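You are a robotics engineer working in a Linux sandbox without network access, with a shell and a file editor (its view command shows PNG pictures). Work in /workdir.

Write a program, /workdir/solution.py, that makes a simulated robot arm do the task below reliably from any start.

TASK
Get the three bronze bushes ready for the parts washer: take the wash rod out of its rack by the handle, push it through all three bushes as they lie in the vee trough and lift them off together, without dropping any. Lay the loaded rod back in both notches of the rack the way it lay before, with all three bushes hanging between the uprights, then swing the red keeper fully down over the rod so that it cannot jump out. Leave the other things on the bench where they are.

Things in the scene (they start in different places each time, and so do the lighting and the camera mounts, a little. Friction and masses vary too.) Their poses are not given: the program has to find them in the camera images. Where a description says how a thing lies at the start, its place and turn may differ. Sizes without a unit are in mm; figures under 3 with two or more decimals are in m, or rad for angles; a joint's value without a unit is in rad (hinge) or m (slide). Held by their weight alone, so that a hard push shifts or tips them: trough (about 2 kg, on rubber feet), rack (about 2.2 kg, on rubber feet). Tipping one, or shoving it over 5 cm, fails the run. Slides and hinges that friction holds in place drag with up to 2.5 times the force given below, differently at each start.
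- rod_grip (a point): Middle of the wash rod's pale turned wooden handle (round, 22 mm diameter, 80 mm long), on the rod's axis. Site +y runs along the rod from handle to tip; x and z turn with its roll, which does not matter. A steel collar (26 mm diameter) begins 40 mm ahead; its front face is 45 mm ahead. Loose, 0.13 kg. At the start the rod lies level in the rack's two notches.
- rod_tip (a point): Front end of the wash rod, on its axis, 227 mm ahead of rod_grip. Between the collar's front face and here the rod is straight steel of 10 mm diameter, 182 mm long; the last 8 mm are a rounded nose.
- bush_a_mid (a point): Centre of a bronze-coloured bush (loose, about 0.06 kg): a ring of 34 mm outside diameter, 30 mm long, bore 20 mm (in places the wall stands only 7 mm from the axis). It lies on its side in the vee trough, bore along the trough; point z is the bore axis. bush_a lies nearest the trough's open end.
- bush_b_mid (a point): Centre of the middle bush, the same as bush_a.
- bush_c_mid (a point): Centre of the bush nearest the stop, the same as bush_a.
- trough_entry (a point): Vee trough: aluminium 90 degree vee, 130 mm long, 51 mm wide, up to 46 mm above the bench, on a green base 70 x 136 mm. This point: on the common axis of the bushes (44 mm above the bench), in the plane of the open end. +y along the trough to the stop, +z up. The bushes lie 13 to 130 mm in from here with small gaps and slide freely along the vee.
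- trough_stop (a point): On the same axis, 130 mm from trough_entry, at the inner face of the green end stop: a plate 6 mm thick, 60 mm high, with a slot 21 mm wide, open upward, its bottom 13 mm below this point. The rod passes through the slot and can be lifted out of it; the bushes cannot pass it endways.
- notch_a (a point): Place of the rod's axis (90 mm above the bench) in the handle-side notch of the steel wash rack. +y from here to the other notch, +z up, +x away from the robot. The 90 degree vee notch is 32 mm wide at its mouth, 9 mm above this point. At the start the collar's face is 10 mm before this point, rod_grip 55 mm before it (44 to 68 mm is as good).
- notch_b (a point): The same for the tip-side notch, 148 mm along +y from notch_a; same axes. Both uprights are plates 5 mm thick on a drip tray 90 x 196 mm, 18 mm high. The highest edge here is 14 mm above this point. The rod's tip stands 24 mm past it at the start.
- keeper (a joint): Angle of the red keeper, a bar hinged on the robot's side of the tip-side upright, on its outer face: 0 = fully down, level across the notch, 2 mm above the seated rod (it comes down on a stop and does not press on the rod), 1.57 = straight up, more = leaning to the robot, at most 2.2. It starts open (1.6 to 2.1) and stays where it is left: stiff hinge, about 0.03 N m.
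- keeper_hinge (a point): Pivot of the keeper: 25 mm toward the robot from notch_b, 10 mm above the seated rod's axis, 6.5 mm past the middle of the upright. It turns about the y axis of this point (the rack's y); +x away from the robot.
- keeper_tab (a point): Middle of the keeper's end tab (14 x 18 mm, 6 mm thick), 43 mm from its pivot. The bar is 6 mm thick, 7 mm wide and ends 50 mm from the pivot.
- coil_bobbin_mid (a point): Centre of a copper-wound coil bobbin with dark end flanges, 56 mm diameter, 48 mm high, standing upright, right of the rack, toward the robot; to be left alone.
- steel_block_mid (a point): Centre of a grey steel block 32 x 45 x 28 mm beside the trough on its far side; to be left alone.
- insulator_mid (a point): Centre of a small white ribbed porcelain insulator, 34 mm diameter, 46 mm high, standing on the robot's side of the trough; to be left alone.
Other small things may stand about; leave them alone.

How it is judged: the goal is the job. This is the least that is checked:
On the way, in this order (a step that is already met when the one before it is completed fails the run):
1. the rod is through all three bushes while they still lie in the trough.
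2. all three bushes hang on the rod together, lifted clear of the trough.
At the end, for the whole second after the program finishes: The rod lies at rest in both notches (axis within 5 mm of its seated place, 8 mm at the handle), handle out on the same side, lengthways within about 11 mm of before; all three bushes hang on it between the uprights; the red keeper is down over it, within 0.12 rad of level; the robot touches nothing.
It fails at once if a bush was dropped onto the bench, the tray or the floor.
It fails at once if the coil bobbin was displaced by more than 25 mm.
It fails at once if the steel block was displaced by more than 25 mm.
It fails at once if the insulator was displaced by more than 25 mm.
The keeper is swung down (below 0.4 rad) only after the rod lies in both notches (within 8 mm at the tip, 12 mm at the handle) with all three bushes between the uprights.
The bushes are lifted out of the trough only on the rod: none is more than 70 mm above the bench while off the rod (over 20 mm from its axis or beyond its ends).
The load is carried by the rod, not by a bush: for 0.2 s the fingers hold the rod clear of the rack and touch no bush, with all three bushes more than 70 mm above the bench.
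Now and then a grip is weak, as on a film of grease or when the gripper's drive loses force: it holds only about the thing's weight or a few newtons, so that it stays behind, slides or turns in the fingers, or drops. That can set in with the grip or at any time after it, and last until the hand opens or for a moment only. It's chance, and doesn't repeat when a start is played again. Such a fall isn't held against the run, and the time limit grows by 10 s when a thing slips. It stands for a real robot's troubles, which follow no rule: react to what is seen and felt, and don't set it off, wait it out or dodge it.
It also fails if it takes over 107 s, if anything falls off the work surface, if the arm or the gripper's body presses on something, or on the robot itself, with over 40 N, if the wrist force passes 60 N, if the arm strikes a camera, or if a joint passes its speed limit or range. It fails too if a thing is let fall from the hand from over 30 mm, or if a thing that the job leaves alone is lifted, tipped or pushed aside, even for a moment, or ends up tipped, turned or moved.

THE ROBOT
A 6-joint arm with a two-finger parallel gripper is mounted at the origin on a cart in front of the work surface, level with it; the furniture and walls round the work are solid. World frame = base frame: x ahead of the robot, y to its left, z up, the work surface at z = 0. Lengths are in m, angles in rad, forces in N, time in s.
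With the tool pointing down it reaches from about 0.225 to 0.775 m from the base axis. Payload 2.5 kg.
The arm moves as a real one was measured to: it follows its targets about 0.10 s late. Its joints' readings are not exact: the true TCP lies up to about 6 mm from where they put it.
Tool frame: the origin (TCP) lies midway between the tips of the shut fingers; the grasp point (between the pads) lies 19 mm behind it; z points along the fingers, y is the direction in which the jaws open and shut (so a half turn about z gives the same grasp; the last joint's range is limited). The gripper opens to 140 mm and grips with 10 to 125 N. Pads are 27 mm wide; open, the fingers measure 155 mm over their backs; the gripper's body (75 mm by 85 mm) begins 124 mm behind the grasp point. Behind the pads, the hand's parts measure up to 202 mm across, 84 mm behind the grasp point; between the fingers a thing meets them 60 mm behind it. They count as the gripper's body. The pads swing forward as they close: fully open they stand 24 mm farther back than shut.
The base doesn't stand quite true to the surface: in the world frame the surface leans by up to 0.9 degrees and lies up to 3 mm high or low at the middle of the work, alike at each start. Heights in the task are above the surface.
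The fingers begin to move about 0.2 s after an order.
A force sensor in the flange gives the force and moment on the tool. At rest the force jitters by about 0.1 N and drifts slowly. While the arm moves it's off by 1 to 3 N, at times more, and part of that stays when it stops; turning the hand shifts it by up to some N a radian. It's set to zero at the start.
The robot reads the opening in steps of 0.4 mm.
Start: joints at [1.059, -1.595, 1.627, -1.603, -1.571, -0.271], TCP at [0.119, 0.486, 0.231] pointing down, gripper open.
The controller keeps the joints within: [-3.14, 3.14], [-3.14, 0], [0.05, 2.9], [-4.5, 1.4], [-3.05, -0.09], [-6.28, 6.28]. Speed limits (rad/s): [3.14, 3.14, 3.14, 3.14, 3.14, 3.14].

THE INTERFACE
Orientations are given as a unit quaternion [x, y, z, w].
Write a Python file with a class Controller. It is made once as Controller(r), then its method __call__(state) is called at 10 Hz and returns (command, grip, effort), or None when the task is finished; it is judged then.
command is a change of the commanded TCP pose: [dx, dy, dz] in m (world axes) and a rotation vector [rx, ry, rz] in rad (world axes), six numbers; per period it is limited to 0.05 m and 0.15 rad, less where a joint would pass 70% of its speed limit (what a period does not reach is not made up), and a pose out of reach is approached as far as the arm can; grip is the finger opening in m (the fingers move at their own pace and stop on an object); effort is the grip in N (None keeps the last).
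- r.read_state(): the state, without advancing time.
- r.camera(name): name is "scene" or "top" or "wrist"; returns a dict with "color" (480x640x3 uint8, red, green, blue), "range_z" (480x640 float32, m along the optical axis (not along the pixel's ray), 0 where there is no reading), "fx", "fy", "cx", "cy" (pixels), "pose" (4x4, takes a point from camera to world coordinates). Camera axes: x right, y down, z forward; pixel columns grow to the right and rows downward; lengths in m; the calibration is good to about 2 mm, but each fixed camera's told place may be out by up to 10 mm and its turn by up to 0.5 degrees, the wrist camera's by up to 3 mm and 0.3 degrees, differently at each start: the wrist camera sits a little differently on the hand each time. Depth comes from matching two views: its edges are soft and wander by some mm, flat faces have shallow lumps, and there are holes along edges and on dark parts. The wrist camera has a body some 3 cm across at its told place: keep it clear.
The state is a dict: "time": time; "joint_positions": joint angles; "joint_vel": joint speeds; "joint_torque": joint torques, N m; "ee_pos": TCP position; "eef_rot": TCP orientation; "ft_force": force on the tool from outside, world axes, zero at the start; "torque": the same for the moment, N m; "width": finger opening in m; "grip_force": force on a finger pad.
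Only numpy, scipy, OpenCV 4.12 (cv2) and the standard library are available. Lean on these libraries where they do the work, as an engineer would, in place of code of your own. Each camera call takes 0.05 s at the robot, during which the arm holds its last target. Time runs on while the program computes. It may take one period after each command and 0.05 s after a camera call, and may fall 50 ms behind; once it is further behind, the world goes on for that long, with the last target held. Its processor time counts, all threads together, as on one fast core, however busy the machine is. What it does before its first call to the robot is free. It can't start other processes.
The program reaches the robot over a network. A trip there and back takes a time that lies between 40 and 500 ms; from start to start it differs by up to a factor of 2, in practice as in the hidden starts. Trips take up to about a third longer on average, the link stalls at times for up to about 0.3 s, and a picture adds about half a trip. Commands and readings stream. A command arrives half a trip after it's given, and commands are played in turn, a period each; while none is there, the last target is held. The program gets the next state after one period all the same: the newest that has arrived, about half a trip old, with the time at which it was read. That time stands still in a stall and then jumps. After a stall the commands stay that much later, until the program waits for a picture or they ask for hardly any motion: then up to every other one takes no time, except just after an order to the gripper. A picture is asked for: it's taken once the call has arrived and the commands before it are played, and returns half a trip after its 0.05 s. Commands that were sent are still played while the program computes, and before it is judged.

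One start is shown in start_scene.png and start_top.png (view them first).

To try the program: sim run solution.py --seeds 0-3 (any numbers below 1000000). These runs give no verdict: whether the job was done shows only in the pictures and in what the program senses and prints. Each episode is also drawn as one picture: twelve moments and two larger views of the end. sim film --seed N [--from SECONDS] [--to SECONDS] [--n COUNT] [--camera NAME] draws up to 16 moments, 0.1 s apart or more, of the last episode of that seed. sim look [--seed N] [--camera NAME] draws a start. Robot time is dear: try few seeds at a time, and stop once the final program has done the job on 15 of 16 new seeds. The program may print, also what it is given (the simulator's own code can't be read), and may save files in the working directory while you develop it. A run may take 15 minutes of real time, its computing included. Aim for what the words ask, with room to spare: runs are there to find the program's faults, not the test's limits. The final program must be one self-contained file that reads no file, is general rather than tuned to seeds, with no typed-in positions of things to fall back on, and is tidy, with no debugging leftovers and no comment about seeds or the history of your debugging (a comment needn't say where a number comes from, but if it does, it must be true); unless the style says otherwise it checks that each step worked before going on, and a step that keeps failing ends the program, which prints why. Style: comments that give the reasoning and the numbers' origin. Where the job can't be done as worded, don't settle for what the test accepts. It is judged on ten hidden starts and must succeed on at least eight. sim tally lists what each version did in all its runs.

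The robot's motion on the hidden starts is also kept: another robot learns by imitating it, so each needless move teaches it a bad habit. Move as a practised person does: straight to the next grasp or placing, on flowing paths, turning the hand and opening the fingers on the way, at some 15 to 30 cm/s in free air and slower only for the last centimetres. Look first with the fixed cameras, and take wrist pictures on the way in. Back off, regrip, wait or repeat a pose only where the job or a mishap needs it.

View /workdir/start_scene.png

View /workdir/start_top.png

```bash
cd /workdir; ls -la; sim --help; sim run --help; sim film --help; sim look --help; nproc; python3 -V
```

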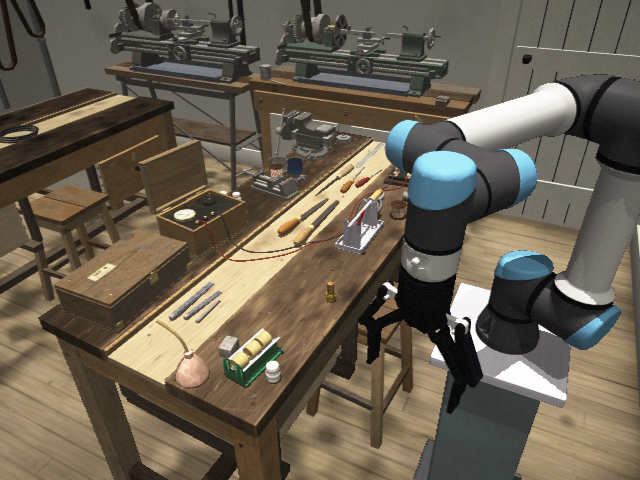

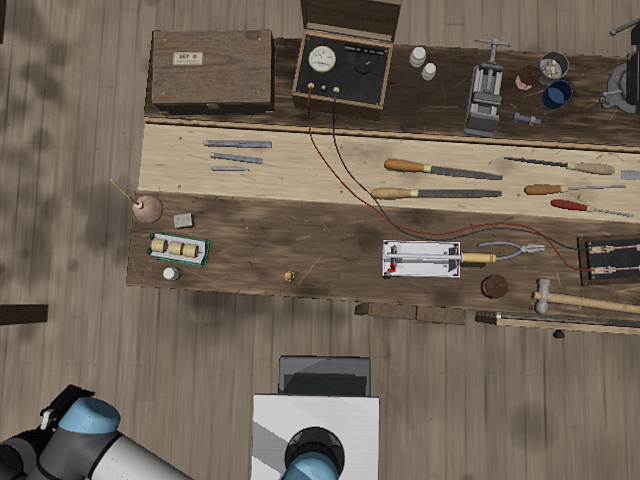

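```text
total 1016
drwxr-xr-x  3 agent agent   4096 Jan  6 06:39 .
drwxr-xr-x 23 root  root    4096 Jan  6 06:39 ..
drwxr-xr-x  2 agent agent   4096 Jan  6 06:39 pics
-rw-r--r--  1 agent agent 552206 Jan  1  1970 start_scene.png
-rw-r--r--  1 agent agent 473883 Jan  1  1970 start_top.png
usage: sim [-h] {run,look,film,tally} ...

positional arguments:
  {run,look,film,tally}

options:
  -h, --help            show this help message and exit
usage: sim run [-h] [--seeds SEEDS] [--film] program

positional arguments:
  program

options:
  -h, --help     show this help message and exit
  --seeds SEEDS
  --film
usage: sim film [-h] [--seed SEED] [--from START] [--to STOP] [--n N]
                [--camera CAMERA]

options:
  -h, --help       show this help message and exit
  --seed SEED
  --from START
  --to STOP
  --n N
  --camera CAMERA
usage: sim look [-h] [--seed SEED] [--camera CAMERA]

options:
  -h, --help       show this help message and exit
  --seed SEED
  --camera CAMERA
4
Python 3.13.15
```

```bash
cd /workdir; mkdir -p d; cat > cap.py <<'E'
import numpy as np, pickle, time, os
class Controller:
    def __init__(s,r):
        s.r=r; s.n=0
    def __call__(s,st):
        if s.n==0:
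            print(st)
            d={}
            for c in ['top','scene','wrist']:
                d[c]=s.r.camera(c); print(c,s.r.read_state()['time'],{k:v for k,v in d[c].items() if k not in('color','range_z')})
            d['st']=st
            k=len([f for f in os.listdir('/workdir/d') if f.startswith('s')])
            pickle.dump(d,open('/workdir/d/s%d_%d.pkl'%(k,os.getpid()),'wb'))
        s.n+=1
        print(st['time'])
        if s.n>4: return None
        return np.zeros(6),0.14,None
E
time sim run cap.py --seeds 0-1; ls d pics; for i in 2 3 4 5; do sim look --seed $i --camera top; done
```

```text
seed 0: ran (2.56 s)
  peaks (forces smoothed over 0.04 s; joint_speed as a share of its limit): {'wrist_N': 0.05, 'joint_speed': 0.0}
  printed:
    {'time': 0.0, 'joint_positions': array([ 1.058688, -1.5945  ,  1.627212, -1.6035  , -1.5708  , -0.27132 ]), 'joint_vel': array([ 1.20772987e-03, -8.21371326e-04, -2.99675543e-03, -6.79759703e-04,
           -2.72010680e-03,  9.09304324e-05]), 'joint_torque': array([ 1.21078020e-01, -2.24052133e+01, -2.37266416e+01, -2.69073000e+00,
           -4.50786914e-03,  1.29447677e-02]), 'ee_pos': array([0.11923932, 0.48557833, 0.23119296]), 'eef_rot': array([ 7.86914317e-01,  6.17062280e-01, -3.14039835e-06,  3.29315737e-06]), 'ft_force': array([0., 0., 0.]), 'torque': array([-6.57360591e-05, -9.24927352e-04,  5.59498174e-04]), 'grip_force': 0.0, 'width': 0.13986}
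    top 0.1917 {'fx': 550.1449486427425, 'fy': 550.1449486427425, 'cx': 328.2743307231771, 'cy': 242.79495793967777, 'pose': array([[-1.86859779e-04, -9.95014698e-01,  9.97282103e-02,
             4.00321636e-01],
           [-9.99989232e-01, -2.76502916e-04, -4.63241274e-03,
            -1.54623786e-02],
           [ 4.63689391e-03, -9.97280021e-02, -9.95003932e-01,
             1.42301277e+00],
           [ 0.00000000e+00,  0.00000000e+00,  0.00000000e+00,
             1.00000000e+00]])}
    scene 0.45 {'fx': 494.31923288796605, 'fy': 494.31923288796605, 'cx': 322.7337520781517, 'cy': 240.45889367496255, 'pose': array([[-0.91676262, -0.193969  ,  0.34917378,  0.00838477],
           [-0.39878194,  0.49433668, -0.77240159,  1.01614017],
           [-0.02278744, -0.8473531 , -0.53054072,  0.84082416],
           [ 0.        ,  0.        ,  0.        ,  1.        ]])}
    wrist 0.7167 {'fx': 490.06724402433224, 'fy': 490.06724402433224, 'cx': 319.83508023288465, 'cy': 245.85607961337678, 'pose': array([[ 0.97136108, -0.23315485, -0.04578725,  0.15199857],
           [-0.23760284, -0.95184035, -0.19376491,  0.54514758],
           [ 0.00159508,  0.19909487, -0.97997892,  0.45518436],
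           [ 0.        ,  0.        ,  0.        ,  1.        ]])}
    0.0
    0.8167
    0.9167
    1.0167
    1.1167
seed 1: ran (3.0 s)
  peaks (forces smoothed over 0.04 s; joint_speed as a share of its limit): {'wrist_N': 0.05, 'joint_speed': 0.0}
  printed:
    {'time': 0.0, 'joint_positions': array([ 1.0587  , -1.5945  ,  1.6272  , -1.603512, -1.5708  , -0.271296]), 'joint_vel': array([-0.00060234,  0.0004546 , -0.0026107 ,  0.00030069,  0.00231675,
            0.00237482]), 'joint_torque': array([  0.12810158, -22.44768471, -23.71061137,  -2.68592005,
             0.03128265,   0.03015058]), 'ee_pos': array([0.11923761, 0.48558709, 0.23120006]), 'eef_rot': array([ 7.86918019e-01,  6.17057559e-01,  7.94160414e-06, -1.31010389e-06]), 'ft_force': array([0., 0., 0.]), 'torque': array([0.01072043, 0.00714654, 0.00403958]), 'grip_force': 0.0, 'width': 0.13986}
    top 0.2833 {'fx': 550.1449486427425, 'fy': 550.1449486427425, 'cx': 328.2743307231771, 'cy': 242.79495793967777, 'pose': array([[-0.01914215, -0.99695738,  0.07556163,  0.39518017],
           [-0.99980057,  0.01865682, -0.00712376, -0.02466764],
           [ 0.00569235, -0.07568293, -0.99711569,  1.41536277],
           [ 0.        ,  0.        ,  0.        ,  1.        ]])}
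    scene 0.6583 {'fx': 494.31923288796605, 'fy': 494.31923288796605, 'cx': 322.7337520781517, 'cy': 240.45889367496255, 'pose': array([[-0.89971525, -0.22669724,  0.37298906,  0.02629078],
           [-0.4364125 ,  0.48195419, -0.75977911,  1.03568968],
           [-0.00752381, -0.84636193, -0.53255504,  0.83966841],
           [ 0.        ,  0.        ,  0.        ,  1.        ]])}
    wrist 1.0583 {'fx': 490.06724402433224, 'fy': 490.06724402433224, 'cx': 319.83508023288465, 'cy': 245.85607961337678, 'pose': array([[ 0.97136102, -0.23315508, -0.0457873 ,  0.15199896],
           [-0.23760308, -0.95184026, -0.19376505,  0.54514752],
           [ 0.00159511,  0.19909502, -0.97997889,  0.45518298],
           [ 0.        ,  0.        ,  0.        ,  1.        ]])}
    0.0
    1.1667
    1.2667
    1.3667
    1.4583
seed 0 drawn, picture: /workdir/pics/film_2_0.png
seed 1 drawn, picture: /workdir/pics/film_2_1.png
2 run
d:
s0_874.pkl
s1_875.pkl

pics:
film_2_0.png
film_2_1.png
picture: /workdir/pics/look_1.png
picture: /workdir/pics/look_2.png
picture: /workdir/pics/look_3.png
picture: /workdir/pics/look_4.png

real	0m21.465s
user	0m0.046s
sys	0m0.004s
```

```bash
cd /workdir; python3 -c "
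import cv2,numpy as np,pickle,glob
ims=[cv2.resize(cv2.imread(f'pics/look_{i}.png')[170:350,80:600],None,fx=2,fy=2,interpolation=cv2.INTER_CUBIC) for i in (1,2,3,4)]
cv2.imwrite('a.png',np.vstack(ims))
d=pickle.load(open(sorted(glob.glob('d/s*'))[0],'rb'))
t=d['top'];print(cv2.imread('pics/look_1.png').shape)
v,u=np.mgrid[:480,:640];z=t['range_z']
P=np.stack([(u-t['cx'])/t['fx']*z,(v-t['cy'])/t['fy']*z,z],-1)@t['pose'][:3,:3].T+t['pose'][:3,3]
h=cv2.applyColorMap(np.clip((P[...,2]+.02)/.14*255,0,255).astype('u1'),cv2.COLORMAP_JET);h[z==0]=0
cv2.imwrite('b.png',cv2.resize(np.vstack([t['color'][190:330,110:560,::-1],h[190:330,110:560]]),None,fx=3.5,fy=3.5,interpolation=cv2.INTER_NEAREST))
cv2.imwrite('c.png',np.hstack([d['wrist']['color'],d['scene']['color']])[...,::-1])
"
```

View /workdir/a.png

View /workdir/b.png

View /workdir/c.png

```text
(480, 640, 3)
```

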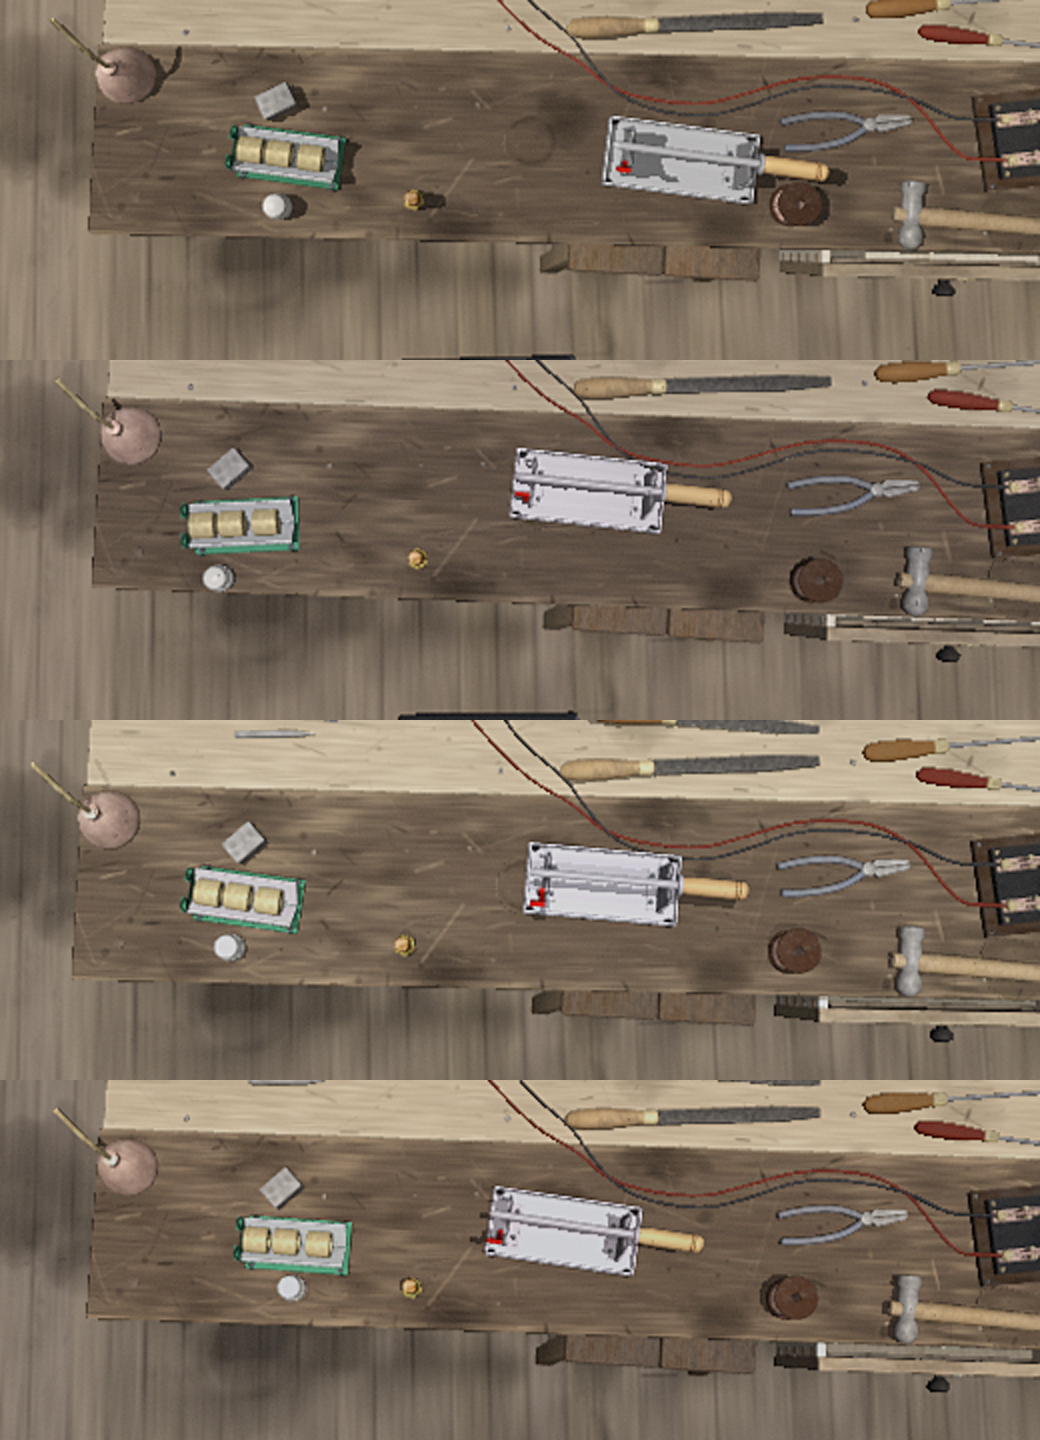

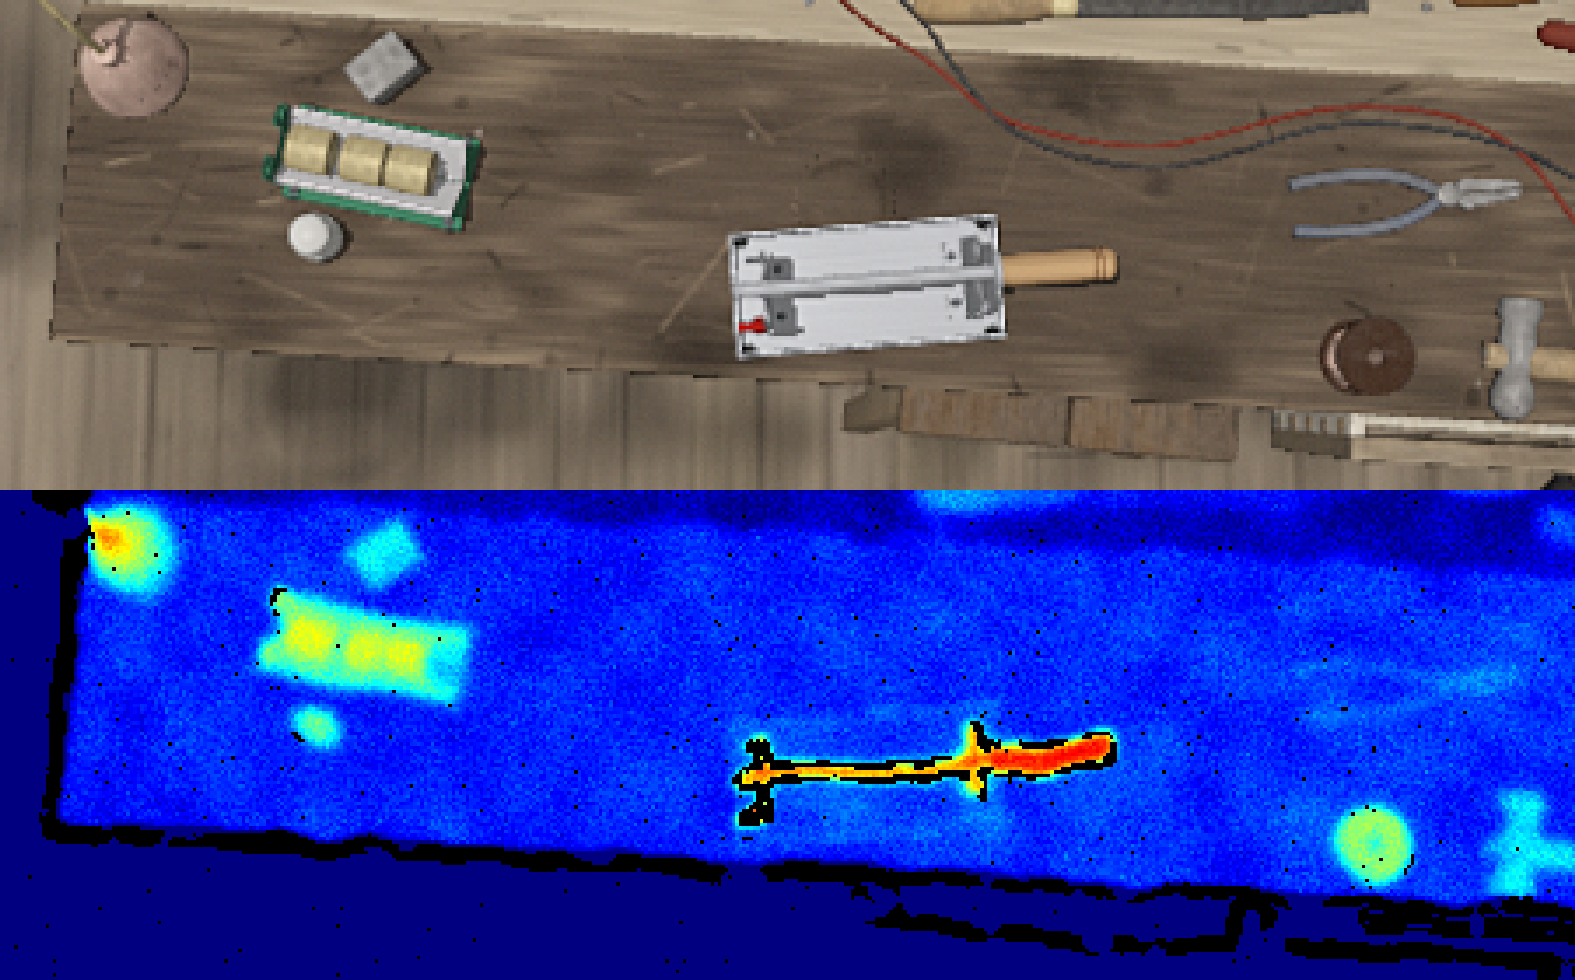

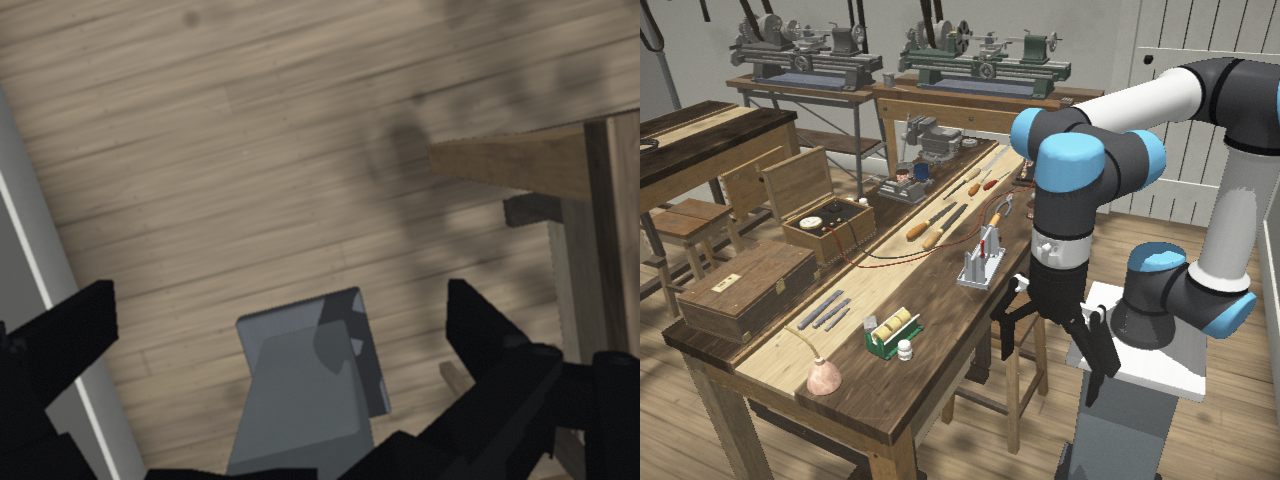

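```bash
cd /workdir; for i in $(seq 6 21); do sim look --seed $i --camera top; done >/dev/null; python3 -c "
import cv2,numpy as np
ims=[cv2.resize(cv2.imread(f'pics/look_{i}.png')[195:315,110:550],None,fx=2,fy=2,interpolation=cv2.INTER_CUBIC) for i in range(5,21)]
cv2.imwrite('a.png',np.hstack([np.vstack(ims[:8]),np.vstack(ims[8:])]))"
cat > cap2.py <<'E'
import numpy as np, pickle, os
from scipy.spatial.transform import Rotation as R
D=R.from_matrix(np.array([[0,1,0],[1,0,0],[0,0,-1.]]))
class Controller:
    def __init__(s,r):
        s.r=r; s.g=s.run(); s.w=.14; s.L=[]
    def __call__(s,st):
        s.st=st
        return next(s.g,None)
    def go(s,p,Q):
        p=np.array(p);n=int(np.linalg.norm(p-s.p)/.02)+5
        d=(p-s.p);rv=(Q*s.Q.inv()).as_rotvec()
        w=np.sin(np.pi*(np.arange(n)+.5)/n);w/=w.sum()
        for k in w: yield np.r_[d*k,rv*k],s.w,None
        for k in range(4): yield np.zeros(6),s.w,None
        s.p=p;s.Q=Q
        s.L.append((s.r.camera('wrist'),s.r.camera('scene'),s.r.read_state()))
        print(p,s.st['ee_pos'],s.st['ft_force'],s.st['torque'])
    def run(s):
        s.p=s.st['ee_pos'];s.Q=R.from_quat(s.st['eef_rot'])
        s.L.append((s.r.camera('top'),None,s.st))
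        yield from s.go([.53,.24,.2],D)
        s.w=.06
        yield from s.go([.52,.18,.12],D)
        s.w=.022
        yield from s.go([.48,-.10,.24],D)
        s.w=.0
        yield from s.go([.48,-.02,.17],D)
        yield from s.go([.48,-.02,.2],R.from_rotvec([-.5,0,0])*D)
        pickle.dump(s.L,open('/workdir/d/w.pkl','wb'))
E
sim run cap2.py --seeds 0; python3 -c "
import cv2,numpy as np,pickle
L=pickle.load(open('d/w.pkl','rb'))
for i,(t,_,st) in enumerate(L[1:]):
  v,u=np.mgrid[:480,:640];z=t['range_z']
  P=np.stack([(u-t['cx'])/t['fx']*z,(v-t['cy'])/t['fy']*z,z],-1)@t['pose'][:3,:3].T+t['pose'][:3,3]
  h=cv2.applyColorMap(np.clip((P[...,2]+.02)/.14*255,0,255).astype('u1'),cv2.COLORMAP_JET);h[z==0]=0
  cv2.imwrite(f'w{i}.png',cv2.resize(np.hstack([t['color'][...,::-1],h]),None,fx=1.5,fy=1.5,interpolation=cv2.INTER_CUBIC))
"
```

View /workdir/a.png

View /workdir/w1.png

View /workdir/w2.png

View /workdir/w3.png

```text
seed 0: ran (13.6 s)
  peaks (forces smoothed over 0.04 s; joint_speed as a share of its limit): {'wrist_N': 1.54, 'joint_speed': 0.4}
  printed:
    [0.53 0.24 0.2 ] [0.52998949 0.24000209 0.19998541] [-2.50488909  0.38625977  0.03585541] [0.03364533 0.08231305 0.01294029]
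    [0.52 0.18 0.12] [0.51998967 0.18000661 0.12000763] [-2.41165985  0.24918789  0.2992125 ] [0.02279087 0.08020342 0.00214694]
    [ 0.48 -0.1   0.24] [ 0.47999315 -0.10000169  0.23999554] [-1.71249701  0.76020403 -0.27030275] [ 0.05489941  0.05794538 -0.00306077]
    [ 0.48 -0.02  0.17] [ 0.47999081 -0.0199916   0.17000632] [-2.1125927  -0.02469927  0.11060352] [0.01547086 0.06520346 0.00458755]
    [ 0.48 -0.02  0.2 ] [ 0.48000851 -0.01986658  0.19995327] [-2.13932637 -1.29636495 -4.38448631] [ 0.96882593  0.01755749 -0.009602  ]
seed 0 drawn, picture: /workdir/pics/film_3_0.png
1 run
```

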